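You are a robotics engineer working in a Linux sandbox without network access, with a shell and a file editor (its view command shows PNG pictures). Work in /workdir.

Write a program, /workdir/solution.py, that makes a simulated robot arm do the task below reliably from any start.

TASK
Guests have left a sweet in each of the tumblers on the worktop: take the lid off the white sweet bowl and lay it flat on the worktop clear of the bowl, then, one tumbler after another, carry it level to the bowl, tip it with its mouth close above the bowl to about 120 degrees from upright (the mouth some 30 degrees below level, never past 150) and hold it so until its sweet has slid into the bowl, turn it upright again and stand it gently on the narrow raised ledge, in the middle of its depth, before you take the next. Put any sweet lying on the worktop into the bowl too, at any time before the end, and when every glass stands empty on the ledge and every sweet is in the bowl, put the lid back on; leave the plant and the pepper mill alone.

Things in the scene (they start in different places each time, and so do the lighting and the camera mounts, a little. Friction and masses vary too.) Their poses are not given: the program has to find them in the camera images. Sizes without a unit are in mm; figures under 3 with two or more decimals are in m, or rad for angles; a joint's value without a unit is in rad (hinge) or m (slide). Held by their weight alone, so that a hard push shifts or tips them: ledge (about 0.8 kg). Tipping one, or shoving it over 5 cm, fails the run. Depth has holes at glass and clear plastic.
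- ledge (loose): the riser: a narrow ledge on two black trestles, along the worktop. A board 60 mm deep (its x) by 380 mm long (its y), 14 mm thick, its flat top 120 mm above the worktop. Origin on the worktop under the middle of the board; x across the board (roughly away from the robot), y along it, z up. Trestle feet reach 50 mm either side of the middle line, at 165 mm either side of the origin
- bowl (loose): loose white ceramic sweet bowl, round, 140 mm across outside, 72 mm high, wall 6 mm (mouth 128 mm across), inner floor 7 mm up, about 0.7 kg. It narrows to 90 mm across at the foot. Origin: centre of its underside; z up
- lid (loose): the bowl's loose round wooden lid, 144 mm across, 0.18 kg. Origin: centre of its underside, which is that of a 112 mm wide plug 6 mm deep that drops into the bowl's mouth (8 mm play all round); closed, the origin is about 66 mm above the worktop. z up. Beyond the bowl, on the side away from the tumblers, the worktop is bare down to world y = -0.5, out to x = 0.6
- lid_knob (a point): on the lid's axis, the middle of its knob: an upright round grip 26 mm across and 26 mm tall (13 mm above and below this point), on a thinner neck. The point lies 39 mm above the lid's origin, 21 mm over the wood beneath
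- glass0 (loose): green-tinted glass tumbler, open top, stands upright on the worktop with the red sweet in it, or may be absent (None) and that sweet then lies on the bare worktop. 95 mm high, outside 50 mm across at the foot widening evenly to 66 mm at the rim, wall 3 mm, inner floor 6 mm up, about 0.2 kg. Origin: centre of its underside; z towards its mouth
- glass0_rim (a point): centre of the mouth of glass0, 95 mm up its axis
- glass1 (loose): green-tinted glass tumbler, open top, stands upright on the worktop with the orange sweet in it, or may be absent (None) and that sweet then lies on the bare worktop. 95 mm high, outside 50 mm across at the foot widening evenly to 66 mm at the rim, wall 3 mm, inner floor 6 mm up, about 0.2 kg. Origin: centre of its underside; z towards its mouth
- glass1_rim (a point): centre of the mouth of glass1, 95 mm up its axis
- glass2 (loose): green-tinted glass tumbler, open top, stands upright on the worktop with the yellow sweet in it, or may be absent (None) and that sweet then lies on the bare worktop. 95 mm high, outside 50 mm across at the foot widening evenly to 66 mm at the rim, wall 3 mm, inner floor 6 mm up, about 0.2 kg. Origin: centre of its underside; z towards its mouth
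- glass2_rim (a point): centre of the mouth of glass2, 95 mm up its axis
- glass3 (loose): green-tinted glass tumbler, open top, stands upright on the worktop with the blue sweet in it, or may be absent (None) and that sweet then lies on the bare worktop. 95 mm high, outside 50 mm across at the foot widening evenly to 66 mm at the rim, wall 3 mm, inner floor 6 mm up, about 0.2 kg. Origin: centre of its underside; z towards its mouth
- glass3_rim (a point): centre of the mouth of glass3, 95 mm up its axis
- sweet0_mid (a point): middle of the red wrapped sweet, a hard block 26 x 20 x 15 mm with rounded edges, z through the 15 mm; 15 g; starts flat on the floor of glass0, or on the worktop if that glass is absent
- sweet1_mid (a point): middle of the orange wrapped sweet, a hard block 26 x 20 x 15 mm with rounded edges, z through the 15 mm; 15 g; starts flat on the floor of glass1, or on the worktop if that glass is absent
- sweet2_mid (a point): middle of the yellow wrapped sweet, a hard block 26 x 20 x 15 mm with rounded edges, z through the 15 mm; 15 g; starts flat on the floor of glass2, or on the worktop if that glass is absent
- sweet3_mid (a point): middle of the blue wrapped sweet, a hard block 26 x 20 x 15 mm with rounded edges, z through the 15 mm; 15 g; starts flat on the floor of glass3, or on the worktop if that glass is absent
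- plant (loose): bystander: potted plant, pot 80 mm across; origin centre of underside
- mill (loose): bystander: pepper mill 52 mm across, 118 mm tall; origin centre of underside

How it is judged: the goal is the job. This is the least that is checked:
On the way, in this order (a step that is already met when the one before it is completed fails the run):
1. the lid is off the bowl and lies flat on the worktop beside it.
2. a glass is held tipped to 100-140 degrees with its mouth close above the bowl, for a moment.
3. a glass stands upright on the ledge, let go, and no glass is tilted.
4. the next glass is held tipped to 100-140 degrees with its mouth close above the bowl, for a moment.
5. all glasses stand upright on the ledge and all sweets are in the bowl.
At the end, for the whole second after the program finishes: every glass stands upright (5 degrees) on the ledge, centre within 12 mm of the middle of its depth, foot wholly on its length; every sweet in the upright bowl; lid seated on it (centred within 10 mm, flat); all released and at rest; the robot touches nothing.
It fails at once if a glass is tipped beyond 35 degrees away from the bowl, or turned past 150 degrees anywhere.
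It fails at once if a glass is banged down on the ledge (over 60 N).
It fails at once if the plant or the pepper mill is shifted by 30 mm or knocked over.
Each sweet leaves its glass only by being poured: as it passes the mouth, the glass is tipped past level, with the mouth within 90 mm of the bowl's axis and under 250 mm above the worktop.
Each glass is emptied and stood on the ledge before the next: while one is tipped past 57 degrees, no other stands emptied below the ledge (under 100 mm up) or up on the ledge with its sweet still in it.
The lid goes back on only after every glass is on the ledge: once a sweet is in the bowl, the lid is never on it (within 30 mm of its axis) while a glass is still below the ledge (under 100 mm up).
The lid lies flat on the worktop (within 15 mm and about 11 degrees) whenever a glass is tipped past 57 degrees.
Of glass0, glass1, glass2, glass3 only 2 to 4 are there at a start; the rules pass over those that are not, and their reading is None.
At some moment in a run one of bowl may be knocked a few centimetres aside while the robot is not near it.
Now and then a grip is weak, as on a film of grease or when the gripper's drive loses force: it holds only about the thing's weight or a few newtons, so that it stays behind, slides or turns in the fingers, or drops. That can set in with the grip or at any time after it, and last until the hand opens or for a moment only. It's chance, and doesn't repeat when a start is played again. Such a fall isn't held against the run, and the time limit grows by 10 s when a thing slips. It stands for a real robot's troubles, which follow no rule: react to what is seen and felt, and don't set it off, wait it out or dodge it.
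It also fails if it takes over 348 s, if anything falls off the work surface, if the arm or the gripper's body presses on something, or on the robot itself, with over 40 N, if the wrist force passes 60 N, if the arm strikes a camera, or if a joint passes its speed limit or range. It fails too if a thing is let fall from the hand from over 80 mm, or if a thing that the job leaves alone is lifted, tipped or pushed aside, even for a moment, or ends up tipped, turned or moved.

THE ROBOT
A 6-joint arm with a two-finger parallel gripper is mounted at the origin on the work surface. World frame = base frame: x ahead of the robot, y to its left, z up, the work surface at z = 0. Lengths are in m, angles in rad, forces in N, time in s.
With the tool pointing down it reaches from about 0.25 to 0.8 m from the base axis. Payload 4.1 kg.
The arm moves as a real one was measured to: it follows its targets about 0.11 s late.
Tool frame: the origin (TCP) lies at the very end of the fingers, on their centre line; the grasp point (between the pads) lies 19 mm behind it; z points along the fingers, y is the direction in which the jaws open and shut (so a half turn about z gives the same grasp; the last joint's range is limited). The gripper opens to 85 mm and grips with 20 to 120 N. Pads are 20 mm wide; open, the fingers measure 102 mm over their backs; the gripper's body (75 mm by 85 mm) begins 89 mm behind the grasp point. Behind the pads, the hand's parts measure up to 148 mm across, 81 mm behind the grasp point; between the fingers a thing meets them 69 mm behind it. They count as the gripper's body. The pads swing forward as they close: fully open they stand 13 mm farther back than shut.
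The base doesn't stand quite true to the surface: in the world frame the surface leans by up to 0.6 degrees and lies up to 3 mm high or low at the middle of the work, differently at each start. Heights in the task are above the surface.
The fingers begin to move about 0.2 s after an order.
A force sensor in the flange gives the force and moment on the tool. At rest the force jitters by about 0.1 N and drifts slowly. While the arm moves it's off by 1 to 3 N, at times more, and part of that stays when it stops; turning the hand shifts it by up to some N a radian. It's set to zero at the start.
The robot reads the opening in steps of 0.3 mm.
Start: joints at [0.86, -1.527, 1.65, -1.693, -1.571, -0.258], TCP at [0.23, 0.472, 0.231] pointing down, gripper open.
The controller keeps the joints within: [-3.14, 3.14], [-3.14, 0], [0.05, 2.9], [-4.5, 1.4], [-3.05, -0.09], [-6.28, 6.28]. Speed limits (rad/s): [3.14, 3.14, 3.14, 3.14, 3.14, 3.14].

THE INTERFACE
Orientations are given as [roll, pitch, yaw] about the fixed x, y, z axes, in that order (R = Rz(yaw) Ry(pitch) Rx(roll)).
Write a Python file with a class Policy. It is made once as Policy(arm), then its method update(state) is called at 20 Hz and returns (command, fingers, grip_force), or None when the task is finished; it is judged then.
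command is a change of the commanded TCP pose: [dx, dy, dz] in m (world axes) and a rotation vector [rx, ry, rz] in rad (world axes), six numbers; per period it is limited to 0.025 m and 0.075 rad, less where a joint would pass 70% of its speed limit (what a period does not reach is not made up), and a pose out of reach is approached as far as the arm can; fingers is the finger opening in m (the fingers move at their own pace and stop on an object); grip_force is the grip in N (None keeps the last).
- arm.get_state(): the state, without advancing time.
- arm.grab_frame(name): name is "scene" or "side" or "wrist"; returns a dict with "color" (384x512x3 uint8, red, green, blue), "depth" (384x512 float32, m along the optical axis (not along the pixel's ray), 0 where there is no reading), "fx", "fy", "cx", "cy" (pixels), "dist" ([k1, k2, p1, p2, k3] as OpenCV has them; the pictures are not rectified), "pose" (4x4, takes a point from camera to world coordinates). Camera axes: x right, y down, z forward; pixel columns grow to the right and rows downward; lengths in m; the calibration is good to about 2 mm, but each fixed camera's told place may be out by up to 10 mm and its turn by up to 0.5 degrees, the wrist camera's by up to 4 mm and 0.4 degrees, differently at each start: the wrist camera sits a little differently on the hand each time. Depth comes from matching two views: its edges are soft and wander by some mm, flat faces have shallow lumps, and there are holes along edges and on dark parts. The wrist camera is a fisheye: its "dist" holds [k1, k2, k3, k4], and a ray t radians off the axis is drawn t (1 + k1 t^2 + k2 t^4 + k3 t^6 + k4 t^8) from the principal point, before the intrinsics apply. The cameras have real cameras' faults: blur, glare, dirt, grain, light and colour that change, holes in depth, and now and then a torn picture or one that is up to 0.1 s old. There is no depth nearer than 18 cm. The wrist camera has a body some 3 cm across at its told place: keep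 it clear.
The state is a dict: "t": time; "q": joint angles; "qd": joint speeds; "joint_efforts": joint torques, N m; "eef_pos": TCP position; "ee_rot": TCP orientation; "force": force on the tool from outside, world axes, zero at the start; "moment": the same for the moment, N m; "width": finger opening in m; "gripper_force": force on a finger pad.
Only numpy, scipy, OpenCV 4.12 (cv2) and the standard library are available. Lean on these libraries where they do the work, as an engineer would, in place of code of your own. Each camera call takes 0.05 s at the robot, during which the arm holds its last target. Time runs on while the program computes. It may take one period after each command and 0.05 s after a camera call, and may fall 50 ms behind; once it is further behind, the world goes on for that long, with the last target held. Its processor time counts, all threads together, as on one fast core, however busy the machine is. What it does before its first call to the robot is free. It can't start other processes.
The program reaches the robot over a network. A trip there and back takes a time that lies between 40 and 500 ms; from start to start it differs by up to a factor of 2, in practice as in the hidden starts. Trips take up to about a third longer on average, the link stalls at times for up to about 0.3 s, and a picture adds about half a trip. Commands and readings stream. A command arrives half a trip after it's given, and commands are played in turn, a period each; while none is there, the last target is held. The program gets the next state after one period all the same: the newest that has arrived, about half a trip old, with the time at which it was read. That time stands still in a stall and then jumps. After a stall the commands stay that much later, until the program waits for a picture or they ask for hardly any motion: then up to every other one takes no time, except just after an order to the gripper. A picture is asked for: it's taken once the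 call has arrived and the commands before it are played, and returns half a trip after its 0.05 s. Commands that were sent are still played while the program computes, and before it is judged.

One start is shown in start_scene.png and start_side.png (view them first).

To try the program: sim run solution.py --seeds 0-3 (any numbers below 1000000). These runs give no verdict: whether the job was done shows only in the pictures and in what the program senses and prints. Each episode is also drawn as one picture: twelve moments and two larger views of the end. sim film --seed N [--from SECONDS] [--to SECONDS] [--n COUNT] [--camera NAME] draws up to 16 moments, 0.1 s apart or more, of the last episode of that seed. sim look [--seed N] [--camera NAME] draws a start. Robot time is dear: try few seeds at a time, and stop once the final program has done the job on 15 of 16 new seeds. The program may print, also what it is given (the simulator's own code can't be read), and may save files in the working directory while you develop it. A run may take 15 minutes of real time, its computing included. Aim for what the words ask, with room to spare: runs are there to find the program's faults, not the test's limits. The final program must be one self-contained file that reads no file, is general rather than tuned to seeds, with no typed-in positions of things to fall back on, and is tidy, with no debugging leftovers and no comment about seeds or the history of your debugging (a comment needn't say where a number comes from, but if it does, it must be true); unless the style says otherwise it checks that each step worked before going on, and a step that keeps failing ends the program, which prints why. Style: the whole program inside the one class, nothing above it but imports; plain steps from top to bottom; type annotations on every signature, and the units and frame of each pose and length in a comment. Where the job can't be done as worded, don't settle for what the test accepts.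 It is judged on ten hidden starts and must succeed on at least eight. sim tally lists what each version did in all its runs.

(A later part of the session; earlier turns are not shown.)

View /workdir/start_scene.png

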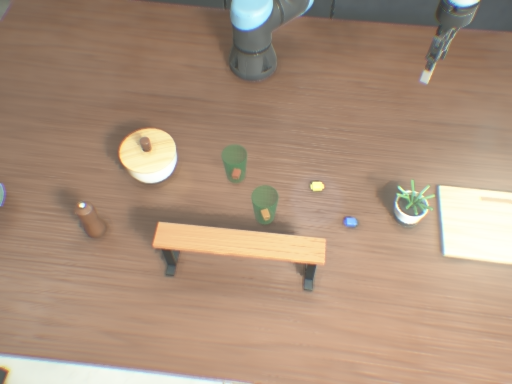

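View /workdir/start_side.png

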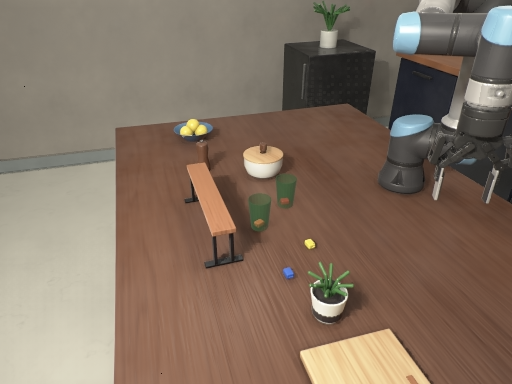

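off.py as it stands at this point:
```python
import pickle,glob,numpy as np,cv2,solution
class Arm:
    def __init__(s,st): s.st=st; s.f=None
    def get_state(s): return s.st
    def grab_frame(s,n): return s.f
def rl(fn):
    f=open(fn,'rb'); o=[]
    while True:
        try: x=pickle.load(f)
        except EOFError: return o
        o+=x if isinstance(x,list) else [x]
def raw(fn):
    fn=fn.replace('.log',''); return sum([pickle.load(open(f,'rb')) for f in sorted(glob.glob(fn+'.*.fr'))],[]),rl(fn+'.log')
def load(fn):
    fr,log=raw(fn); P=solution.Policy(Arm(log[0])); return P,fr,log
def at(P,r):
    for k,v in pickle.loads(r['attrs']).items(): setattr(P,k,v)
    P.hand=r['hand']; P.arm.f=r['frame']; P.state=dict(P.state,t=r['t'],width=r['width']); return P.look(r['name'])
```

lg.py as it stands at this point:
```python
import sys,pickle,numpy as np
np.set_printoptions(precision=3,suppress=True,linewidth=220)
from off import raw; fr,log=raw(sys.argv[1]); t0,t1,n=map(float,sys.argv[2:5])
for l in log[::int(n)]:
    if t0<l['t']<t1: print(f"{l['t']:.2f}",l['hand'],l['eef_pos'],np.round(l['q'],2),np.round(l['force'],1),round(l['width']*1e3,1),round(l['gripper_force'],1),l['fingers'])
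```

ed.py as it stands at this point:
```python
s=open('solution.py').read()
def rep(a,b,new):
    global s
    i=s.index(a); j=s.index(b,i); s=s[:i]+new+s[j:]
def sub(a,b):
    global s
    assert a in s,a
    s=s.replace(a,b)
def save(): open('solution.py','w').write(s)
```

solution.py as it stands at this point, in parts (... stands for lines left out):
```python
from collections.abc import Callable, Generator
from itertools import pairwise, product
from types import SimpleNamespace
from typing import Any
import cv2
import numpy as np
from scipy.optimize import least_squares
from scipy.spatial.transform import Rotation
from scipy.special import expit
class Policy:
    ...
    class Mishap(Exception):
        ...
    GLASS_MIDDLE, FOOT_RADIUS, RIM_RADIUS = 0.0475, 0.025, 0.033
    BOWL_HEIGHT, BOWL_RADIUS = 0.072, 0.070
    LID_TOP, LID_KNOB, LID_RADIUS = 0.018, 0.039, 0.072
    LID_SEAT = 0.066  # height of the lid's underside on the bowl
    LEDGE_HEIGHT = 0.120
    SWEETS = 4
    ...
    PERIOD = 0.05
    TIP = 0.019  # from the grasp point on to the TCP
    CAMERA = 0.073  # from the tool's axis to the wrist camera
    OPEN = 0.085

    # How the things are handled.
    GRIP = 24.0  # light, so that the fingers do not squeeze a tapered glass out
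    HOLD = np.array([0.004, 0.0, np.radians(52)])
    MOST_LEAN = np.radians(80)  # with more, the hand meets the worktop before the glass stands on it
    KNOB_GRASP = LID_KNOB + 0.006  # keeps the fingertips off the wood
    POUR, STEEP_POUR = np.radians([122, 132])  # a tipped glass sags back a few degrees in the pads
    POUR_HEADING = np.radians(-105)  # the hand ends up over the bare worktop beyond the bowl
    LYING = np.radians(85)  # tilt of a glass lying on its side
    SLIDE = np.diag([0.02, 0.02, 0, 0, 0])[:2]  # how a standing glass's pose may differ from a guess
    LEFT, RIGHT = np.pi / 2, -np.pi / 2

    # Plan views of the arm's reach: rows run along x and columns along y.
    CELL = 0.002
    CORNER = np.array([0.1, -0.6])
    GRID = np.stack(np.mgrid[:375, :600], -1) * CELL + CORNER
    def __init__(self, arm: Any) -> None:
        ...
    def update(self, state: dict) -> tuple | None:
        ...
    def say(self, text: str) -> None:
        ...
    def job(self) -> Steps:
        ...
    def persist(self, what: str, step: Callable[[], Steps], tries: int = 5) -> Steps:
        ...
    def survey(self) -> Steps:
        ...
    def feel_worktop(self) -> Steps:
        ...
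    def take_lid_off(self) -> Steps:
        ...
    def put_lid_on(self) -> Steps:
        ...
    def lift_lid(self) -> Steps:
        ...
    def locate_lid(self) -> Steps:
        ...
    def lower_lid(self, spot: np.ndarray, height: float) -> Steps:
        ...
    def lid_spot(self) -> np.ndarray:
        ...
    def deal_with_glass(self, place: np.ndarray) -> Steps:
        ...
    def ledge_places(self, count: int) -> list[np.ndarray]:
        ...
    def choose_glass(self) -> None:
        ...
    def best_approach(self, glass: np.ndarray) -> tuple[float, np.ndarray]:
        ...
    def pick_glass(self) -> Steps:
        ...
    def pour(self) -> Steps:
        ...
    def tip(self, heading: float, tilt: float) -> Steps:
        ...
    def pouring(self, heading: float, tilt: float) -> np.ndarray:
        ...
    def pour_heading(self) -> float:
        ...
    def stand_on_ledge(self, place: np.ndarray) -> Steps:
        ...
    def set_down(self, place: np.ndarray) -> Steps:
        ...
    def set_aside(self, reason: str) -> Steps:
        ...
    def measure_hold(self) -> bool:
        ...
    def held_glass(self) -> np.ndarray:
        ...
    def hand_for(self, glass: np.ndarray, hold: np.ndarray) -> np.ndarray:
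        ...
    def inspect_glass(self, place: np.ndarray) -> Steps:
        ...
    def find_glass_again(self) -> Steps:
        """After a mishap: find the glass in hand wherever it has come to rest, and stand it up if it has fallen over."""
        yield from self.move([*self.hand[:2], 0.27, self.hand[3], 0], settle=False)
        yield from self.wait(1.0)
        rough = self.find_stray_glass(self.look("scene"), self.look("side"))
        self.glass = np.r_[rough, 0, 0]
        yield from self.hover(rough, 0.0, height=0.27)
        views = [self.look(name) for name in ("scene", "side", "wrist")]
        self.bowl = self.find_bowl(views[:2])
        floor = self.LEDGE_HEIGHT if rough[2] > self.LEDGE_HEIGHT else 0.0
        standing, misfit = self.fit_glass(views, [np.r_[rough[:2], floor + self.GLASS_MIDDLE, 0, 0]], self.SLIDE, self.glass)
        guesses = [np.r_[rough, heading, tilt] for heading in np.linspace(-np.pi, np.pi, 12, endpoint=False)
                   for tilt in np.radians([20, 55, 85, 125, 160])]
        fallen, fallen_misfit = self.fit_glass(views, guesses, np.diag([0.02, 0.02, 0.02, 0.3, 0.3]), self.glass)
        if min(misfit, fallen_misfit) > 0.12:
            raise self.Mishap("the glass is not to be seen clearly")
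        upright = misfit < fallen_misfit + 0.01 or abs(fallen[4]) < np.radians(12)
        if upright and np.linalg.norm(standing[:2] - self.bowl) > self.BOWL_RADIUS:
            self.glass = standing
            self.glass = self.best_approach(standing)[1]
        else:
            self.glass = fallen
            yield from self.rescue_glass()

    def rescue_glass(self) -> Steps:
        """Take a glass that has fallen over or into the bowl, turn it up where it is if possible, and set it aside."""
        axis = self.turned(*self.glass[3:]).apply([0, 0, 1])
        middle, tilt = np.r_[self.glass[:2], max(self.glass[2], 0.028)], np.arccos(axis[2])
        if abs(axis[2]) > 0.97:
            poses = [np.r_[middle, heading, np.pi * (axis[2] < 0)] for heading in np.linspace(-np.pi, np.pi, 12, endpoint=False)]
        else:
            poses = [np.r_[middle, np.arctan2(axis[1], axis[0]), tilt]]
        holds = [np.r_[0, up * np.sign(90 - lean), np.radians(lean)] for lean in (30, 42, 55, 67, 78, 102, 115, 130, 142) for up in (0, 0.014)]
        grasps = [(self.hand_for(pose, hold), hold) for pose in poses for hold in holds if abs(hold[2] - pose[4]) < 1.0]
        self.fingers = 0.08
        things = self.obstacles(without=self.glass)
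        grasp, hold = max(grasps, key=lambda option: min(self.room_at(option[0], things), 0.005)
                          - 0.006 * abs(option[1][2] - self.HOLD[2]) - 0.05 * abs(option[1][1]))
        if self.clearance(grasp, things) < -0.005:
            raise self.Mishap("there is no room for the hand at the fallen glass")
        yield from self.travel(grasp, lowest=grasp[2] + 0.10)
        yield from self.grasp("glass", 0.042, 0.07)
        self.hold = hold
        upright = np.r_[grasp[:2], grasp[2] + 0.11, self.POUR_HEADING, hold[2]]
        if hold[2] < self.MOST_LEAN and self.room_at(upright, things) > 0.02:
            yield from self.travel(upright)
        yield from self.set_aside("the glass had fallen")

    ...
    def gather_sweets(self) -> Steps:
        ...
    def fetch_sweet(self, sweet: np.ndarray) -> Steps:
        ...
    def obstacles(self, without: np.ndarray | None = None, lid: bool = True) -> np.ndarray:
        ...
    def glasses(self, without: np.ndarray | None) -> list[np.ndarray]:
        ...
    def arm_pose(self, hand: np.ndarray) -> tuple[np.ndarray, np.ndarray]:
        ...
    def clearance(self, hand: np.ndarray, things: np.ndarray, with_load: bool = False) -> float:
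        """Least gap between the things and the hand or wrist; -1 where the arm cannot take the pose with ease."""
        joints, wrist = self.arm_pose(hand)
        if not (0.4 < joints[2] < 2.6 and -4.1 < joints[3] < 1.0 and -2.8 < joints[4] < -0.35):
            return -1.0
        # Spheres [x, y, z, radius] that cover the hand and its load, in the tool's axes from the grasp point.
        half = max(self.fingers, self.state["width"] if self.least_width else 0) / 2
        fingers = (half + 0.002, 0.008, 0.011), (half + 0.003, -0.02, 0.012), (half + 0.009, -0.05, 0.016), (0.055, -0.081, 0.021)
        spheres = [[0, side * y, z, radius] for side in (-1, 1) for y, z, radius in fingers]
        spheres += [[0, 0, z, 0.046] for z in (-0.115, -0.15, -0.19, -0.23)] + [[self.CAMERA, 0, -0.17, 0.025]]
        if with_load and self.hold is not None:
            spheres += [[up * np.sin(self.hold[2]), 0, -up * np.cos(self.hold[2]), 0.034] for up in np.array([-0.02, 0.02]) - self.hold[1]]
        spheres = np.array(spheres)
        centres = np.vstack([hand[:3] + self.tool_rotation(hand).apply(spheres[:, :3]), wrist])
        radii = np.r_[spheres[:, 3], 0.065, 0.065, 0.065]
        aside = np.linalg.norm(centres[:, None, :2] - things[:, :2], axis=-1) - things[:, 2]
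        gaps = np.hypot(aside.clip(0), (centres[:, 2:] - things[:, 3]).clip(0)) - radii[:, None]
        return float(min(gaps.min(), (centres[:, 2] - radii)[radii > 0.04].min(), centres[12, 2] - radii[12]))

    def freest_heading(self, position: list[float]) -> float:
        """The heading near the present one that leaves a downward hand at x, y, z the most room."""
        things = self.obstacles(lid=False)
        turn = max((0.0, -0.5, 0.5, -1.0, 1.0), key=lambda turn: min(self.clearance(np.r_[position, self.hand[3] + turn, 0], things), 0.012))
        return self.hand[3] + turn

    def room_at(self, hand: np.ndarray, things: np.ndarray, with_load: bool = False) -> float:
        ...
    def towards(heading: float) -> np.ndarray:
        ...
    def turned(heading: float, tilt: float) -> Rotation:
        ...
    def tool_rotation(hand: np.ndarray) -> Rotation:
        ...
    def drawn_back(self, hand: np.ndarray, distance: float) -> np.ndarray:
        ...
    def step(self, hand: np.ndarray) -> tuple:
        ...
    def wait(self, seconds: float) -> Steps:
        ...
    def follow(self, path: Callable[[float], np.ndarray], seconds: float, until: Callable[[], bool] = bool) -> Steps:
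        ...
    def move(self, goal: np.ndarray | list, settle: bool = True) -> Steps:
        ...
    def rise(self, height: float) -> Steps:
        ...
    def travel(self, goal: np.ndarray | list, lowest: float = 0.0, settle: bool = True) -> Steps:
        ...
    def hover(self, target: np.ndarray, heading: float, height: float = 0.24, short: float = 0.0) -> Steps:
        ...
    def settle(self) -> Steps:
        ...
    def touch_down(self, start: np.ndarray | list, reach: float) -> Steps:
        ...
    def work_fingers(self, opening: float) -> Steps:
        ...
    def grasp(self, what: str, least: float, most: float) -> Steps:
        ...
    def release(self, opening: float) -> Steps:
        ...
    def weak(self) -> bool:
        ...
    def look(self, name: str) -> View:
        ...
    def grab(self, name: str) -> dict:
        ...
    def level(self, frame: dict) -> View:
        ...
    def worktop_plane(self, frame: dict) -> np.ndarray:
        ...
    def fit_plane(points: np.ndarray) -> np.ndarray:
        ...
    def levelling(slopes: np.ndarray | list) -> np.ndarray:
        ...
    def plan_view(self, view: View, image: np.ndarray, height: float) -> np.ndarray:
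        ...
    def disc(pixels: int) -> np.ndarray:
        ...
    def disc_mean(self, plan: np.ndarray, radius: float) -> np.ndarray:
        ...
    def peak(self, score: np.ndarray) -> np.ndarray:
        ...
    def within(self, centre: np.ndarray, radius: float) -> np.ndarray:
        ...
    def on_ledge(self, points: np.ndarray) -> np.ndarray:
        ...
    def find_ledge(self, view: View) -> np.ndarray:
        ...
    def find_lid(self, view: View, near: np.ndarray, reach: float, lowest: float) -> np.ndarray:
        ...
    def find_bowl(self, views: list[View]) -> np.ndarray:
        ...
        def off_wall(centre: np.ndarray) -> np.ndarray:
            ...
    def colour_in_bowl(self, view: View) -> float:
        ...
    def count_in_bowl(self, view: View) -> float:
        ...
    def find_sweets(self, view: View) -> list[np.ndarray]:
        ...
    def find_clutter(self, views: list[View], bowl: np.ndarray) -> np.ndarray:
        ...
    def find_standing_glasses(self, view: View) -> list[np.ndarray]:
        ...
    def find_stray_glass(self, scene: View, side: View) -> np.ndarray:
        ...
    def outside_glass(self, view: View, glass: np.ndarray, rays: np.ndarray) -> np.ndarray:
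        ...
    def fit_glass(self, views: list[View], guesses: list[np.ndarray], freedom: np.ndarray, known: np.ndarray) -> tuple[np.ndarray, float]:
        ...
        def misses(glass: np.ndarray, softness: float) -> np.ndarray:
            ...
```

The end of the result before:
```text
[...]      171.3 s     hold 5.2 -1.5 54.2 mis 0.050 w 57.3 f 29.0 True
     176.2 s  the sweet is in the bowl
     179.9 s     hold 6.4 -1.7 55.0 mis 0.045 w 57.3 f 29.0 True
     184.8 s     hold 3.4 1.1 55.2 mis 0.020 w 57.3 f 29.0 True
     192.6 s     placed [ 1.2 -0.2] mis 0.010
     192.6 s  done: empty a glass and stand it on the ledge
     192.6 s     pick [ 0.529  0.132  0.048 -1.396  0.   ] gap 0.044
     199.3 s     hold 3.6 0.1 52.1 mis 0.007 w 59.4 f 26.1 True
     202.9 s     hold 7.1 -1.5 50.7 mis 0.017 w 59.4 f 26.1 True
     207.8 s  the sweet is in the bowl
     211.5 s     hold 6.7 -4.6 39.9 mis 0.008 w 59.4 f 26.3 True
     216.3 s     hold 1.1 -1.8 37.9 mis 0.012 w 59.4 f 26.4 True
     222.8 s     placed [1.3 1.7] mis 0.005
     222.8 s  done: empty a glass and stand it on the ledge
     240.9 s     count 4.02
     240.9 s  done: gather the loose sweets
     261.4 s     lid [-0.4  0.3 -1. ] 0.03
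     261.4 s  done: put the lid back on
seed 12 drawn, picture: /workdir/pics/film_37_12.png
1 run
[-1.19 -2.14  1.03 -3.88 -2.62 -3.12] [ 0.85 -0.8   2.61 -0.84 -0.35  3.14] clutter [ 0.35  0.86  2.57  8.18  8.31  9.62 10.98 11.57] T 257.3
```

```bash
cd /workdir; python3 - <<'E'
from off import *
fr,log=raw('d/run_29066718'); F=np.array([np.linalg.norm(l['force']) for l in log]); i=F.argmax(); t=log[i]['t']; print(t)
import os; os.system(f"python3 lg.py d/run_29066718 {t-1} {t+2.4} 4")
E
```

View /workdir/pics/film_37_12.png

```text
143.57 [ 0.453 -0.214  0.128 -1.343 -0.714] [ 0.449 -0.201  0.176] [-0.89 -1.19  1.42 -1.14 -1.28  0.36] [1.3 2.2 1.6] 79.9 0.0 0.08
143.77 [ 0.453 -0.214  0.081 -1.343 -0.714] [ 0.45  -0.201  0.144] [-0.89 -1.17  1.47 -1.22 -1.28  0.36] [2.2 2.1 1.7] 79.9 0.0 0.08
143.96 [ 0.453 -0.214  0.051 -1.343 -0.714] [ 0.45  -0.201  0.099] [-0.89 -1.14  1.54 -1.32 -1.28  0.35] [1.6 1.6 0.5] 79.9 0.0 0.08
144.16 [ 0.453 -0.214  0.047 -1.343 -0.714] [ 0.45  -0.201  0.056] [-0.89 -1.09  1.59 -1.42 -1.28  0.35] [ 1.9  2.1 -0. ] 79.9 0.0 0.08
144.37 [ 0.453 -0.214  0.047 -1.343 -0.714] [ 0.449 -0.202  0.036] [-0.89 -1.07  1.61 -1.46 -1.28  0.36] [-7.6 -3.9 45. ] 79.9 15.3 0.08
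144.57 [ 0.453 -0.214  0.047 -1.343 -0.714] [ 0.449 -0.202  0.035] [-0.89 -1.07  1.61 -1.47 -1.28  0.36] [-8.  -1.8 44.6] 80.2 15.2 0.08
144.77 [ 0.453 -0.214  0.047 -1.343 -0.714] [ 0.449 -0.202  0.035] [-0.89 -1.07  1.61 -1.47 -1.28  0.36] [-8.3 -1.9 44.5] 80.2 15.2 0.08
144.97 [ 0.453 -0.214  0.047 -1.343 -0.714] [ 0.449 -0.202  0.035] [-0.89 -1.07  1.61 -1.47 -1.28  0.36] [-8.1 -1.7 44.6] 80.2 15.2 0.08
145.17 [ 0.453 -0.214  0.047 -1.343 -0.714] [ 0.449 -0.202  0.035] [-0.89 -1.07  1.61 -1.47 -1.28  0.36] [-8.  -1.9 44.8] 80.2 15.2 0.08
145.35 [ 0.453 -0.214  0.047 -1.343 -0.714] [ 0.449 -0.202  0.035] [-0.89 -1.07  1.61 -1.47 -1.28  0.36] [-7.9 -1.6 44.7] 80.2 15.2 0.08
145.57 [ 0.453 -0.214  0.047 -1.343 -0.714] [ 0.449 -0.202  0.035] [-0.89 -1.07  1.61 -1.47 -1.28  0.36] [-7.9 -1.9 44.3] 80.2 15.2 0.08
145.78 [ 0.453 -0.214  0.047 -1.343 -0.714] [ 0.449 -0.202  0.035] [-0.89 -1.07  1.61 -1.47 -1.28  0.36] [-8.2 -1.5 44.6] 80.2 15.2 0.0
145.97 [ 0.453 -0.214  0.047 -1.343 -0.714] [ 0.449 -0.202  0.035] [-0.89 -1.07  1.61 -1.47 -1.28  0.36] [-8.3 -1.4 44.8] 80.2 15.2 0.0
146.17 [ 0.453 -0.214  0.047 -1.343 -0.714] [ 0.45  -0.202  0.034] [-0.89 -1.06  1.62 -1.47 -1.28  0.35] [1.  1.4 0.7] 63.0 0.0 0.0
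146.37 [ 0.453 -0.214  0.047 -1.343 -0.714] [ 0.45  -0.202  0.033] [-0.89 -1.06  1.62 -1.47 -1.28  0.35] [2.3 0.6 4.7] 57.8 26.5 0.0
146.57 [ 0.453 -0.214  0.048 -1.343 -0.714] [ 0.45  -0.202  0.033] [-0.89 -1.06  1.62 -1.47 -1.28  0.35] [2.1 0.9 4.9] 57.8 26.5 0.0
146.77 [ 0.453 -0.214  0.069 -1.343 -0.714] [ 0.45  -0.202  0.033] [-0.89 -1.06  1.62 -1.47 -1.28  0.35] [2.3 1.  5.1] 57.8 26.5 0.0
144.4167
```

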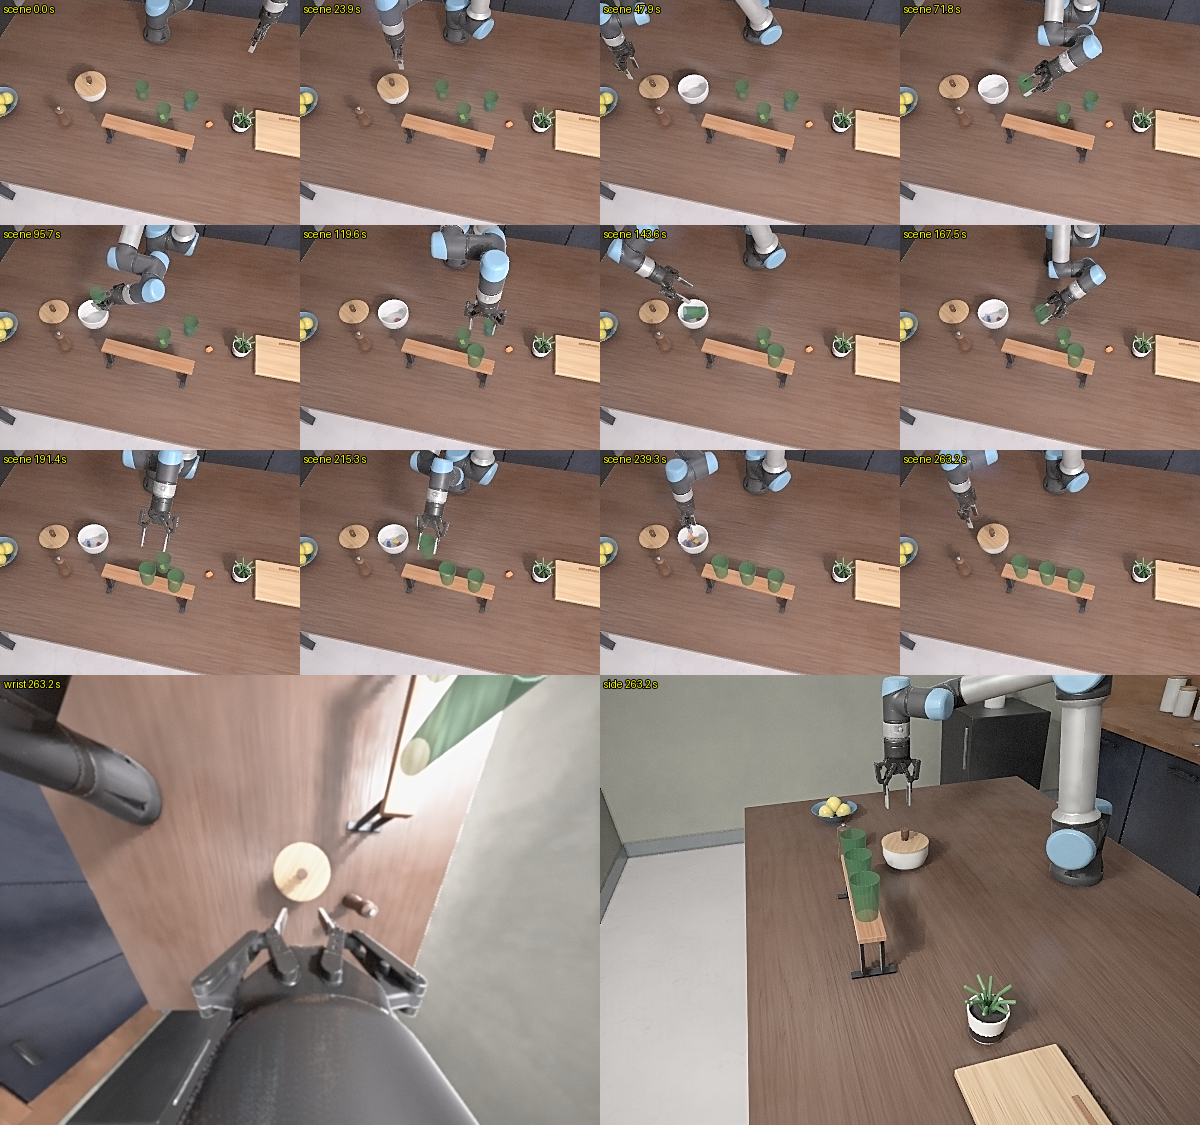

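```bash
cd /workdir; python3 - <<'E'
from ed import *
sub("min(self.room_at(option[0], things), 0.005)\n                          - 0.006 *","min(self.room_at(option[0], things), 0.006)\n                          - 0.002 *")
rep("        # Spheres [x, y, z, radius]","    def freest_heading(",'''        # Spheres [x, y, z, radius] in the tool's axes from the grasp point: body and camera, fingers, load.
        body = [[0, 0, z, 0.046] for z in (-0.115, -0.15, -0.19, -0.23)] + [[self.CAMERA, 0, -0.17, 0.025]]
        half = max(self.fingers, self.state["width"] if self.least_width else 0) / 2
        finger = [(half + 0.002, 0.008, 0.011), (half + 0.003, -0.014, 0.012), (half + 0.005, -0.032, 0.014),
                  (half + 0.009, -0.052, 0.016), (0.055, -0.081, 0.021)]
        spheres = body + [[0, side * y, z, radius] for side in (-1, 1) for y, z, radius in finger]
        if with_load and self.hold is not None:
            _, up, lean = self.hold
            spheres += [[s * np.sin(lean), 0, -s * np.cos(lean), 0.034] for s in (-0.02 - up, 0.02 - up)]
        spheres = np.array(spheres)
        centres = np.vstack([wrist, hand[:3] + self.tool_rotation(hand).apply(spheres[:, :3])])
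        radii = np.r_[np.full(len(wrist), 0.065), spheres[:, 3]]
        aside = np.linalg.norm(centres[:, None, :2] - things[:, :2], axis=-1) - things[:, 2]
        to_things = np.hypot(aside.clip(0), (centres[:, 2:] - things[:, 3]).clip(0)) - radii[:, None]
        to_worktop = (centres[:, 2] - radii)[:len(wrist) + len(body)]
        return float(min(to_things.min(), to_worktop.min()))

''')
sub("HOLD = np.array([0.004, 0.0, np.radians(52)])","HOLD = np.array([0.004, -0.003, np.radians(52)])")
sub("np.radians([122, 132])","np.radians([123, 132])")
sub("fallen, fallen_misfit = self.fit_glass(views, guesses, ","fallen, fallen_misfit = self.fit_glass(views, [standing, *guesses], ")
save()
E
awk 'length>130{print FILENAME":"FNR": "length}' solution.py; sed -n 1,480p solution.py
```

```text
solution.py:213: 131
solution.py:252: 134
solution.py:351: 138
solution.py:380: 134
solution.py:392: 132
solution.py:471: 143
solution.py:603: 141
solution.py:680: 144
solution.py:935: 137
solution.py:949: 132
solution.py:977: 137
solution.py:997: 138
solution.py:1014: 133
from collections.abc import Callable, Generator
from itertools import pairwise, product
from types import SimpleNamespace
from typing import Any

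import cv2
import numpy as np
from scipy.optimize import least_squares
from scipy.spatial.transform import Rotation
from scipy.special import expit


class Policy:
    """Pours the sweets from the tumblers into the bowl and stands the tumblers on the ledge.

    Lengths are in m, angles in rad, forces in N and times in s. Positions are in the worktop frame
    (the world frame, tilted and raised so that the worktop is z = 0) unless a comment says otherwise.
    A heading is a direction on the worktop, anticlockwise from x.

    hand pose   [x, y, z, heading, lean] of the grasp point. The jaws are always level; the fingers
                lean from straight down towards the heading, which is the wrist camera's side.
    glass pose  [x, y, z, heading, tilt] of the middle of its axis; the mouth tilts towards the heading.
    lid pose    [x, y, z, heading, tilt] of the middle of its underside; the knob tilts towards the heading.
    hold        [forward, up, lean]: the grasp point from the middle of the held glass, and the hand's
                lean, all as they are while that glass is upright.
    """

    class Mishap(Exception):
        """A step went wrong and may be tried again."""

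    Steps = Generator[tuple, None, Any]  # yields one (command, fingers, force) each period
    View = SimpleNamespace  # one picture with its calibrated pose and its points

    # The things: heights above their own undersides, and radii.
    GLASS_MIDDLE, FOOT_RADIUS, RIM_RADIUS = 0.0475, 0.025, 0.033
    BOWL_HEIGHT, BOWL_RADIUS = 0.072, 0.070
    LID_TOP, LID_KNOB, LID_RADIUS = 0.018, 0.039, 0.072
    LID_SEAT = 0.066  # height of the lid's underside on the bowl
    LEDGE_HEIGHT = 0.120
    SWEETS = 4

    # The robot.
    PERIOD = 0.05
    TIP = 0.019  # from the grasp point on to the TCP
    CAMERA = 0.073  # from the tool's axis to the wrist camera
    OPEN = 0.085

    # How the things are handled.
    GRIP = 24.0  # light, so that the fingers do not squeeze a tapered glass out
    HOLD = np.array([0.004, -0.003, np.radians(52)])
    MOST_LEAN = np.radians(80)  # with more, the hand meets the worktop before the glass stands on it
    KNOB_GRASP = LID_KNOB + 0.006  # keeps the fingertips off the wood
    POUR, STEEP_POUR = np.radians([123, 132])  # a tipped glass sags back a few degrees in the pads
    POUR_HEADING = np.radians(-105)  # the hand ends up over the bare worktop beyond the bowl
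    LYING = np.radians(85)  # tilt of a glass lying on its side
    SLIDE = np.diag([0.02, 0.02, 0, 0, 0])[:2]  # how a standing glass's pose may differ from a guess
    LEFT, RIGHT = np.pi / 2, -np.pi / 2

    # Plan views of the arm's reach: rows run along x and columns along y.
    CELL = 0.002
    CORNER = np.array([0.1, -0.6])
    GRID = np.stack(np.mgrid[:375, :600], -1) * CELL + CORNER

    def __init__(self, arm: Any) -> None:
        self.arm = arm
        self.state = arm.get_state()
        self.worktop = np.eye(4)  # takes a point from the worktop frame to the world frame
        self.shift = {name: np.zeros(2) for name in ("scene", "side", "wrist")}  # x, y; the wrist's at heading 0
        self.rays = {}  # per camera: each pixel's ray at unit depth, camera frame

        self.sent = (np.array(self.state["eef_pos"]), Rotation.from_euler("xyz", self.state["ee_rot"]))  # TCP, world
        self.hand = np.r_[self.sent[0] + [0, 0, self.TIP], self.state["ee_rot"][2], 0.0]  # commanded hand pose
        self.home = self.hand  # out of the fixed cameras' way
        self.fingers = self.OPEN
        self.hold = None  # the hold, while a glass is in the hand
        self.least_width = 0.0  # the held thing is gone when the fingers close further than this
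        self.width = 0.0  # the finger opening when the held thing was last known to sit well
        self.slipped = False  # whether the grip has been weak, or that opening has changed, since then

        self.bowl = np.zeros(2)  # x, y
        self.ledge = np.zeros(3)  # x, y of its middle, and the heading across it away from the robot
        self.lid = None  # lid pose, once it is off the bowl
        self.clutter = np.zeros((0, 4))  # bystanders, as cylinders [x, y, radius, height]
        self.waiting, self.finished = [], []  # glass poses: untouched, and done with on the ledge
        self.vacated = []  # glass poses where the taken glasses stood, with the heading they were taken at
        self.glass = None  # last known pose of the glass being dealt with
        self.poured = False  # whether that glass has been poured out
        self.stuck = False  # whether its sweet has stayed in it after pouring
        self.colour_before = 0.0  # area of sweets to be seen in the bowl before that glass, m^2
        self.steps = self.job()

    def update(self, state: dict) -> tuple | None:
        self.state = state
        try:
            return next(self.steps, None)
        except (self.Mishap, RuntimeError) as reason:
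            self.say(f"stopped: {reason}")
            return None

    def say(self, text: str) -> None:
        print(f"{self.state['t']:6.1f} s  {text}")

    # ------------------------------------------------------------------ the job

    def job(self) -> Steps:
        yield from self.persist("survey the worktop", self.survey)
        yield from self.persist("feel for the worktop", self.feel_worktop)
        yield from self.persist("take the lid off", self.take_lid_off)
        for place in self.ledge_places(len(self.waiting)):
            yield from self.persist("empty a glass and stand it on the ledge", lambda: self.deal_with_glass(place))
        yield from self.persist("gather the loose sweets", self.gather_sweets, tries=7)
        yield from self.persist("put the lid back on", self.put_lid_on)

    def persist(self, what: str, step: Callable[[], Steps], tries: int = 5) -> Steps:
        """Run a step until it works. Every step starts by looking at how things stand."""
        for _ in range(tries):
            try:
                yield from step()
                self.say(f"done: {what}")
                return
            except self.Mishap as mishap:
                self.say(f"mishap: {mishap}")
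        raise RuntimeError(f"could not {what} in {tries} tries")

    def survey(self) -> Steps:
        """Find the things, and take the errors out of the cameras' told places."""
        self.worktop, self.shift = np.eye(4), {name: np.zeros(2) for name in self.shift}
        if not np.allclose(self.hand, self.home):
            yield from self.travel(self.home)
        fixed = {name: self.grab(name) for name in ("scene", "side")}
        scene = self.level(fixed["scene"])
        self.ledge = self.find_ledge(scene)
        lid_before = self.find_lid(scene, np.zeros(2), 0.8, self.LID_SEAT)[:2]
        self.bowl = bowl_at_start = lid_before
        self.clutter = self.find_clutter([scene], bowl_at_start)
        self.waiting = self.find_standing_glasses(scene)

        # The wrist camera's error turns with the hand, so it cancels between views half a turn apart.
        frames = []
        for target, heading, short in ((self.ledge, self.LEFT, 0.05), (self.ledge, self.RIGHT, 0.05)):
            yield from self.hover(target, heading, short=short)
            frames.append(self.grab("wrist"))
        for headings in ((self.RIGHT, self.LEFT), (self.LEFT, self.RIGHT)):
            pair = {}
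            for heading in headings:
                yield from self.hover(self.bowl, heading)
                pair[heading] = self.grab("wrist")
            self.bowl = self.find_lid(self.look("scene"), lid_before, 0.2, self.LID_SEAT)[:2]
            if np.linalg.norm(self.bowl - lid_before) < 0.005:
                break
            self.say("the bowl has moved")
            lid_before = self.bowl
        *slopes, self.worktop[2, 3] = np.mean([self.worktop_plane(f) for f in frames + list(pair.values())], axis=0)
        self.worktop[:3, :3] = self.levelling(slopes).T
        left, right = (self.find_lid(self.level(pair[h]), self.bowl, 0.2, self.LID_SEAT)[:2] for h in (self.LEFT, self.RIGHT))
        self.shift["wrist"] = self.turned(self.RIGHT, 0).apply([*(right - left) / 2, 0])[:2]
        self.bowl = (left + right) / 2
        over_ledge = [self.level(frame) for frame in frames]
        self.ledge = np.mean([self.find_ledge(view) for view in over_ledge], axis=0)

        # Each fixed camera is shifted until it sees the glasses where the wrist camera does.
        for name, frame in fixed.items():
            views, gaps, weights = (over_ledge[0], self.level(frame)), [], []
            for glass in self.waiting:
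                (true, misfit), (seen, other_misfit) = (self.fit_glass([v], [glass], self.SLIDE, glass) for v in views)
                gaps.append(true[:2] - seen[:2])
                weights.append((misfit + other_misfit) ** -2)
            self.shift[name] = np.average(gaps, axis=0, weights=weights)
        if np.linalg.norm(self.shift["wrist"]) > 0.012 or np.linalg.norm(self.shift["scene"]) > 0.028:
            raise self.Mishap("the cameras do not agree")
        self.clutter = self.find_clutter([self.level(frame) for frame in fixed.values()], bowl_at_start + self.shift["scene"])
        self.waiting = self.find_standing_glasses(self.level(fixed["scene"]))
        self.say(f"found {len(self.waiting)} glasses")

    def feel_worktop(self) -> Steps:
        """Touch the bare worktop, whose height the cameras give only to a few mm."""
        self.fingers = 0.0
        spot = self.lid_spot()
        yield from self.travel([*spot, self.TIP + 0.02, self.LEFT, 0], lowest=0.14, settle=False)
        if not (yield from self.touch_down([*spot, self.TIP + 0.004, self.LEFT, 0], 0.016)):
            raise self.Mishap("felt no worktop")
        self.worktop[2, 3] += self.hand[2] - self.TIP
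        self.hand[2] = self.TIP
        yield from self.rise(0.03)

    # ------------------------------------------------------------------ the lid

    def take_lid_off(self) -> Steps:
        yield from self.lift_lid()
        yield from self.lower_lid(self.lid_spot(), 0.0)
        self.bowl = self.find_bowl([self.look("scene")])
        if self.lid[2] > 0.004 or self.lid[4] > np.radians(3) or np.linalg.norm(self.lid[:2] - self.bowl) < 0.15:
            raise self.Mishap("the lid does not lie flat and clear of the bowl")

    def put_lid_on(self) -> Steps:
        yield from self.lift_lid()
        yield from self.move([*self.bowl + 0.7 * (self.lid_spot() - self.bowl), *self.hand[2:]])
        self.bowl = self.find_bowl([self.look("wrist")])
        yield from self.lower_lid(self.bowl, self.LID_SEAT)
        if abs(self.lid[2] - self.LID_SEAT) > 0.004 or self.lid[4] > np.radians(1.4):
            raise self.Mishap("the lid is not seated")

    def lift_lid(self) -> Steps:
        """Take the lid by its knob, however it lies, and hold it flat a little above the bowl's rim."""
        self.fingers = 0.06
        lid = yield from self.locate_lid()
        knob = lid[:3] + self.turned(*lid[3:]).apply([0, 0, self.KNOB_GRASP])
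        if lid[4] < np.radians(2):
            grasp = np.r_[knob, self.LEFT, 0]
        else:
            headings = (lid[3] + np.array([0, np.pi]) + np.pi / 2) % (2 * np.pi) - np.pi / 2
            grasps = np.r_[knob, headings[0], -lid[4]], np.r_[knob, headings[1], lid[4]]
            grasp = max(grasps, key=lambda pose: min(self.clearance(pose, self.obstacles(lid=False)), 0.01) - 0.001 * abs(pose[3]))
        yield from self.travel(self.drawn_back(grasp, 0.045), settle=False)
        yield from self.move(grasp)
        yield from self.grasp("lid", 0.016, 0.032)
        self.lid = lid
        carry = self.LID_SEAT + self.KNOB_GRASP + 0.02
        yield from self.move([*grasp[:2], carry + self.LID_RADIUS * np.sin(lid[4]), *grasp[3:]])
        if self.weak():
            yield from self.move(grasp + [0, 0, 0.003, 0, 0])
            yield from self.release(0.06)
            raise self.Mishap("the grip on the lid is weak")
        yield from self.move([*grasp[:2], carry, self.LEFT, 0], settle=False)

    def locate_lid(self) -> Steps:
        """Bring the wrist camera close over the lid, which may have been knocked or dropped; returns its pose."""
        expected = np.r_[self.bowl, self.LID_SEAT] if self.lid is None else self.lid[:3]
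        outlooks = [np.r_[self.bowl + [0, aside], 0.15] for aside in (0.05, -0.2)]
        for _ in range(5):
            yield from self.hover(expected, self.LEFT, height=expected[2] + 0.095, short=0.005)
            try:
                lid = self.find_lid(self.look("wrist"), expected[:2], 0.25, 0.0)
            except self.Mishap:
                if not outlooks:
                    raise
                expected = outlooks.pop()
                continue
            if self.lid is None:
                self.bowl = lid[:2]
            else:
                self.lid = lid
            if np.linalg.norm(lid[:2] - expected[:2]) < 0.025 and expected[2] < 0.15:
                return lid
            expected = lid[:3]
        raise self.Mishap("the lid keeps moving")

    def lower_lid(self, spot: np.ndarray, height: float) -> Steps:
        """Set the held lid down over x, y with its underside at this height, let go and see how it lies."""
        yield from self.move([*spot, self.hand[2], self.freest_heading([*spot, height + self.KNOB_GRASP]), 0], settle=False)
        margin = 0.02 if self.slipped and not self.weak() else 0.009 if height else 0.003
        yield from self.touch_down([*spot, height + self.KNOB_GRASP + margin, *self.hand[3:]], 0.0 if self.weak() else margin + 0.005)
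        yield from self.release(0.06)
        self.lid = np.r_[spot, height, 0, 0]
        yield from self.hover(spot, self.LEFT, height=height + 0.11)
        self.lid = self.find_lid(self.look("wrist"), spot, 0.22, 0.0)

    def lid_spot(self) -> np.ndarray:
        """The freest x, y for the lid beyond the bowl, on the side away from the glasses."""
        things = self.obstacles(lid=False)
        spots = [self.bowl + 0.21 * self.towards(self.RIGHT + turn) for turn in np.linspace(-0.7, 0.3, 11)]
        return max(spots, key=lambda spot: min((np.hypot(*(things[:, :2] - spot).T) - things[:, 2]).min(), 0.13)
                   - 0.01 * abs(spot[0] - self.bowl[0]))

    # ------------------------------------------------------------------ the glasses

    def deal_with_glass(self, place: np.ndarray) -> Steps:
        self.fingers = self.OPEN
        if self.glass is None:
            self.choose_glass()
        else:
            yield from self.find_glass_again()
        yield from self.pick_glass()
        if not self.poured:
            yield from self.pour()
        yield from self.stand_on_ledge(place)
        yield from self.inspect_glass(place)
        self.finished.append(self.glass)
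        self.glass, self.poured, self.stuck = None, False, False

    def ledge_places(self, count: int) -> list[np.ndarray]:
        """Glass poses spaced along the ledge's middle line, the end away from the bowl first."""
        steps = (0.097 if count == 4 else 0.11) * ((count - 1) / 2 - np.arange(count))
        return [np.r_[self.ledge[:2] + step * self.towards(self.ledge[2] + self.LEFT),
                      self.LEDGE_HEIGHT + self.GLASS_MIDDLE, self.ledge[2], 0] for step in steps]

    def choose_glass(self) -> None:
        """Next comes the glass nearest the bowl among those the hand has room at."""
        scene = self.look("scene")
        self.bowl = self.find_bowl([scene])
        self.colour_before = self.colour_in_bowl(scene)
        options = [self.best_approach(glass) for glass in self.waiting]
        best = np.argmax([worth - 0.01 * np.linalg.norm(glass[:2] - self.bowl) for worth, glass in options])
        self.glass = self.fit_glass([scene], [options[best][1]], self.SLIDE, self.waiting[best])[0]
        self.vacated.append(self.glass)
        del self.waiting[best]

    def best_approach(self, glass: np.ndarray) -> tuple[float, np.ndarray]:
        """The upright glass's pose with the best heading to take it at, and what that heading is worth."""
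        things = self.obstacles(without=glass)
        poses = [np.r_[glass[:3], heading, 0] for heading in np.radians(np.arange(-130, 131, 10))]
        worths = [min(self.room_at(self.hand_for(pose, self.HOLD), things), 0.035) - 0.004 * abs(pose[3] - self.POUR_HEADING)
                  for pose in poses]
        return max(worths), poses[np.argmax(worths)]

    def pick_glass(self) -> Steps:
        grasp = self.hand_for(self.glass, self.HOLD)
        if self.clearance(grasp, self.obstacles(without=self.glass)) < -0.008:
            raise self.Mishap("there is no room for the hand at the glass")
        yield from self.travel(grasp, lowest=grasp[2] + 0.10)
        yield from self.grasp("glass", 0.045, 0.068)
        self.hold = self.HOLD
        yield from self.move(grasp + [0, 0, 0.012, 0, 0])
        if not self.measure_hold():
            yield from self.set_down(self.glass)
            raise self.Mishap("the glass slipped as it was lifted")

    def pour(self) -> Steps:
        yield from self.travel(self.pouring(self.pour_heading(), 0))
        if not self.measure_hold():
            yield from self.set_aside("the glass slipped on the way to the bowl")
        heading = self.pour_heading()
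        yield from self.move(self.pouring(heading, 0), settle=False)

        # Hold it tipped until the sweet shows in the bowl. The hand hides part of the bowl, so after
        # ample time it is turned back all the same, and is looked into once it stands on the ledge.
        yield from self.tip(heading, self.STEEP_POUR if self.stuck else self.POUR)
        for _ in range(3):
            if self.weak():
                break
            yield from self.settle()
            yield from self.wait(0.6)
            self.poured = True
            if self.colour_in_bowl(self.look("scene")) > self.colour_before + 0.00012 and not self.stuck:
                self.say("the sweet is in the bowl")
                break
        yield from self.tip(heading, 0.0)
        yield from self.settle()
        if not self.measure_hold() or not self.poured:
            yield from self.set_aside("the glass slipped over the bowl")

    def tip(self, heading: float, tilt: float) -> Steps:
        """Turn the glass over the bowl to this tilt; tipping further stops short if the grip goes weak."""
        start = self.held_glass()[4]
        if abs(tilt - start) > 0.001:
            yield from self.follow(lambda s: self.pouring(heading, start + s * (tilt - start)), 2 * np.sqrt(abs(tilt - start)),
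                                   until=lambda: tilt > start and self.weak())

    def pouring(self, heading: float, tilt: float) -> np.ndarray:
        """The hand pose with the glass at this tilt just above the bowl, its lip a little short of the bowl's axis."""
        lip, heel = self.turned(heading, tilt).apply([[self.RIM_RADIUS, 0, self.GLASS_MIDDLE], [self.FOOT_RADIUS, 0, -self.GLASS_MIDDLE]])
        lowest = -0.004 * np.logaddexp(-lip[2] / 0.004, -heel[2] / 0.004)
        gap = 0.016 * expit((np.radians(100) - tilt) / np.radians(5))
        middle = self.bowl - 0.02 * self.towards(heading) - lip[:2]
        return self.hand_for(np.r_[middle, self.BOWL_HEIGHT + gap - lowest, heading, tilt], self.hold)

    def pour_heading(self) -> float:
        things = self.obstacles(without=self.glass)
        headings = self.POUR_HEADING + np.radians(np.arange(-30, 31, 10))
        tilts = np.linspace(0, self.STEEP_POUR if self.stuck else self.POUR, 5)
        gaps = np.array([min(self.clearance(self.pouring(h, tilt), things) for tilt in tilts) for h in headings])
        if gaps.max() < -0.005:
            raise RuntimeError("there is no room to tip the glass")
        return headings[np.argmax(np.minimum(gaps, 0.025) - 0.01 * abs(headings - self.POUR_HEADING))]

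    def stand_on_ledge(self, place: np.ndarray) -> Steps:
        above = place + [0, 0, 0.022, 0, 0]
        before = above - [*0.09 * self.towards(place[3]), 0, 0, 0]
        yield from self.travel(self.hand_for(before, self.hold), settle=False)
        for pose in (before, above) if self.slipped else (above,):
            yield from self.move(self.hand_for(pose, self.hold))
            self.measure_hold()
            if abs(self.hold[2] - self.HOLD[2]) > np.radians(25):
                yield from self.set_aside("the glass turned in the fingers")
        yield from self.set_down(place)

    def set_down(self, place: np.ndarray) -> Steps:
        """Lower the held glass gently into this pose, let go and draw the hand back along its fingers."""
        margin = 0.013 if place[4] else 0.005
        yield from self.touch_down(self.hand_for(place + [0, 0, margin, 0, 0], self.hold), margin + (0.003 if self.weak() else 0.011))
        yield from self.release(0.076)
        self.glass = place
        yield from self.move(self.drawn_back(self.hand, 0.10), settle=False)

    def set_aside(self, reason: str) -> Steps:
        """Put the held glass on the nearest free place that a glass has left, to take it afresh.

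        It is stood up, unless it is held so that the hand could only lay it down.
        """
        things = self.obstacles(without=self.glass)
        height, tilt = (self.GLASS_MIDDLE, 0.0) if self.hold[2] < self.MOST_LEAN else (0.029, self.LYING)
        places = [np.r_[spot[:2], height, heading, tilt] for spot in self.vacated for heading in spot[3] + np.array([0, -0.6, 0.6])]
        place = max(places, key=lambda pose: min(self.room_at(self.hand_for(pose, self.hold), things, True), 0.008)
                    - 0.002 * np.linalg.norm(pose[:2] - self.hand[:2]) - 0.0001 * abs(pose[3] - self.hand[3]))
        above = self.hand_for(place + [0, 0, 0.014, 0, 0], self.hold)
        if np.linalg.norm(above - self.hand) > 0.1:
            yield from self.travel(above, lowest=0.1)
            if not tilt:
                self.measure_hold()
        yield from self.set_down(place)
        raise self.Mishap(reason)

    def measure_hold(self) -> bool:
        """See where the bowl is and how the glass sits in the hand; returns whether the grip is fit to go on with."""
        views = [self.look("scene"), self.look("side")]
        if np.linalg.norm(self.hand[:2] - self.bowl) < 0.15:
            self.bowl = self.find_bowl(views)
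        held, give = self.held_glass(), 3 if self.slipped else 1
        guesses = [held + [0, 0, 0, 0, turn] for turn in np.radians(np.arange(-90, 91, 15) if self.slipped else [-30, 0, 30])]
        freedom = np.array([[*0.004 * give * self.towards(held[3]), 0, 0, 0], [0, 0, 0.004 * give, 0, 0],
                            [*0.002 * self.towards(held[3] + self.LEFT), 0, 0, 0], [0, 0, 0, 0, 0.12]])
        glass, _ = self.fit_glass(views, guesses, freedom, self.glass)
        forward, _, up = self.turned(*glass[3:]).inv().apply(self.hand[:3] - glass[:3])
        self.hold = np.array([forward, up, self.hand[4] + glass[4]])
        self.width, self.slipped = self.state["width"], self.weak()
        return bool(np.all(abs(self.hold - self.HOLD) < [0.014, 0.014, np.radians(16)])) and not self.slipped

    def held_glass(self) -> np.ndarray:
        heading, tilt = self.hand[3], self.hold[2] - self.hand[4]
        return np.r_[self.hand[:3] - self.turned(heading, tilt).apply([self.hold[0], 0, self.hold[1]]), heading, tilt]

    def hand_for(self, glass: np.ndarray, hold: np.ndarray) -> np.ndarray:
        """The hand pose that has this hold on a glass in this pose."""
        return np.r_[glass[:3] + self.turned(*glass[3:]).apply([hold[0], 0, hold[1]]), glass[3], hold[2] - glass[4]]

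    def inspect_glass(self, place: np.ndarray) -> Steps:
        """Check that the glass stands in the middle of the ledge and, looking down into it, that it is empty."""
        yield from self.hover(place, self.ledge[2], height=0.26)
        self.glass, misfit = self.fit_glass([self.look("scene")], [place], self.SLIDE, self.glass)
        across, along = self.on_ledge(self.glass[:3]) - self.on_ledge(place[:3])
        points = self.look("wrist").points.reshape(-1, 3)
        floor = points[np.hypot(*(points[:, :2] - self.glass[:2]).T) < 0.02, 2] - self.LEDGE_HEIGHT
        if np.count_nonzero((floor > 0.015) & (floor < 0.04)) > 15:
            self.poured, self.stuck = False, True
            raise self.Mishap("the sweet is still in the glass")
        if misfit > 0.06 or abs(across) > 0.008 or abs(along) > 0.012:
            raise self.Mishap("the glass does not stand in its place on the ledge")

    def find_glass_again(self) -> Steps:
        """After a mishap: find the glass in hand wherever it has come to rest, and stand it up if it has fallen over."""
        yield from self.move([*self.hand[:2], 0.27, self.hand[3], 0], settle=False)
        yield from self.wait(1.0)
        rough = self.find_stray_glass(self.look("scene"), self.look("side"))
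        self.glass = np.r_[rough, 0, 0]
        yield from self.hover(rough, 0.0, height=0.27)
        views = [self.look(name) for name in ("scene", "side", "wrist")]
        self.bowl = self.find_bowl(views[:2])
        floor = self.LEDGE_HEIGHT if rough[2] > self.LEDGE_HEIGHT else 0.0
        standing, misfit = self.fit_glass(views, [np.r_[rough[:2], floor + self.GLASS_MIDDLE, 0, 0]], self.SLIDE, self.glass)
        guesses = [np.r_[rough, heading, tilt] for heading in np.linspace(-np.pi, np.pi, 12, endpoint=False)
                   for tilt in np.radians([20, 55, 85, 125, 160])]
        fallen, fallen_misfit = self.fit_glass(views, [standing, *guesses], np.diag([0.02, 0.02, 0.02, 0.3, 0.3]), self.glass)
        if min(misfit, fallen_misfit) > 0.12:
            raise self.Mishap("the glass is not to be seen clearly")
        upright = misfit < fallen_misfit + 0.01 or abs(fallen[4]) < np.radians(12)
        if upright and np.linalg.norm(standing[:2] - self.bowl) > self.BOWL_RADIUS:
            self.glass = standing
            self.glass = self.best_approach(standing)[1]
        else:
            self.glass = fallen
            yield from self.rescue_glass()

    def rescue_glass(self) -> Steps:
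        """Take a glass that has fallen over or into the bowl, turn it up where it is if possible, and set it aside."""
        axis = self.turned(*self.glass[3:]).apply([0, 0, 1])
        middle, tilt = np.r_[self.glass[:2], max(self.glass[2], 0.028)], np.arccos(axis[2])
        if abs(axis[2]) > 0.97:
            poses = [np.r_[middle, heading, np.pi * (axis[2] < 0)] for heading in np.linspace(-np.pi, np.pi, 12, endpoint=False)]
        else:
            poses = [np.r_[middle, np.arctan2(axis[1], axis[0]), tilt]]
        holds = [np.r_[0, up * np.sign(90 - lean), np.radians(lean)] for lean in (30, 42, 55, 67, 78, 102, 115, 130, 142) for up in (0, 0.014)]
        grasps = [(self.hand_for(pose, hold), hold) for pose in poses for hold in holds if abs(hold[2] - pose[4]) < 1.0]
        self.fingers = 0.08
        things = self.obstacles(without=self.glass)
        grasp, hold = max(grasps, key=lambda option: min(self.room_at(option[0], things), 0.006)
                          - 0.002 * abs(option[1][2] - self.HOLD[2]) - 0.05 * abs(option[1][1]))
        if self.clearance(grasp, things) < -0.005:
            raise self.Mishap("there is no room for the hand at the fallen glass")
        yield from self.travel(grasp, lowest=grasp[2] + 0.10)
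        yield from self.grasp("glass", 0.042, 0.07)
```

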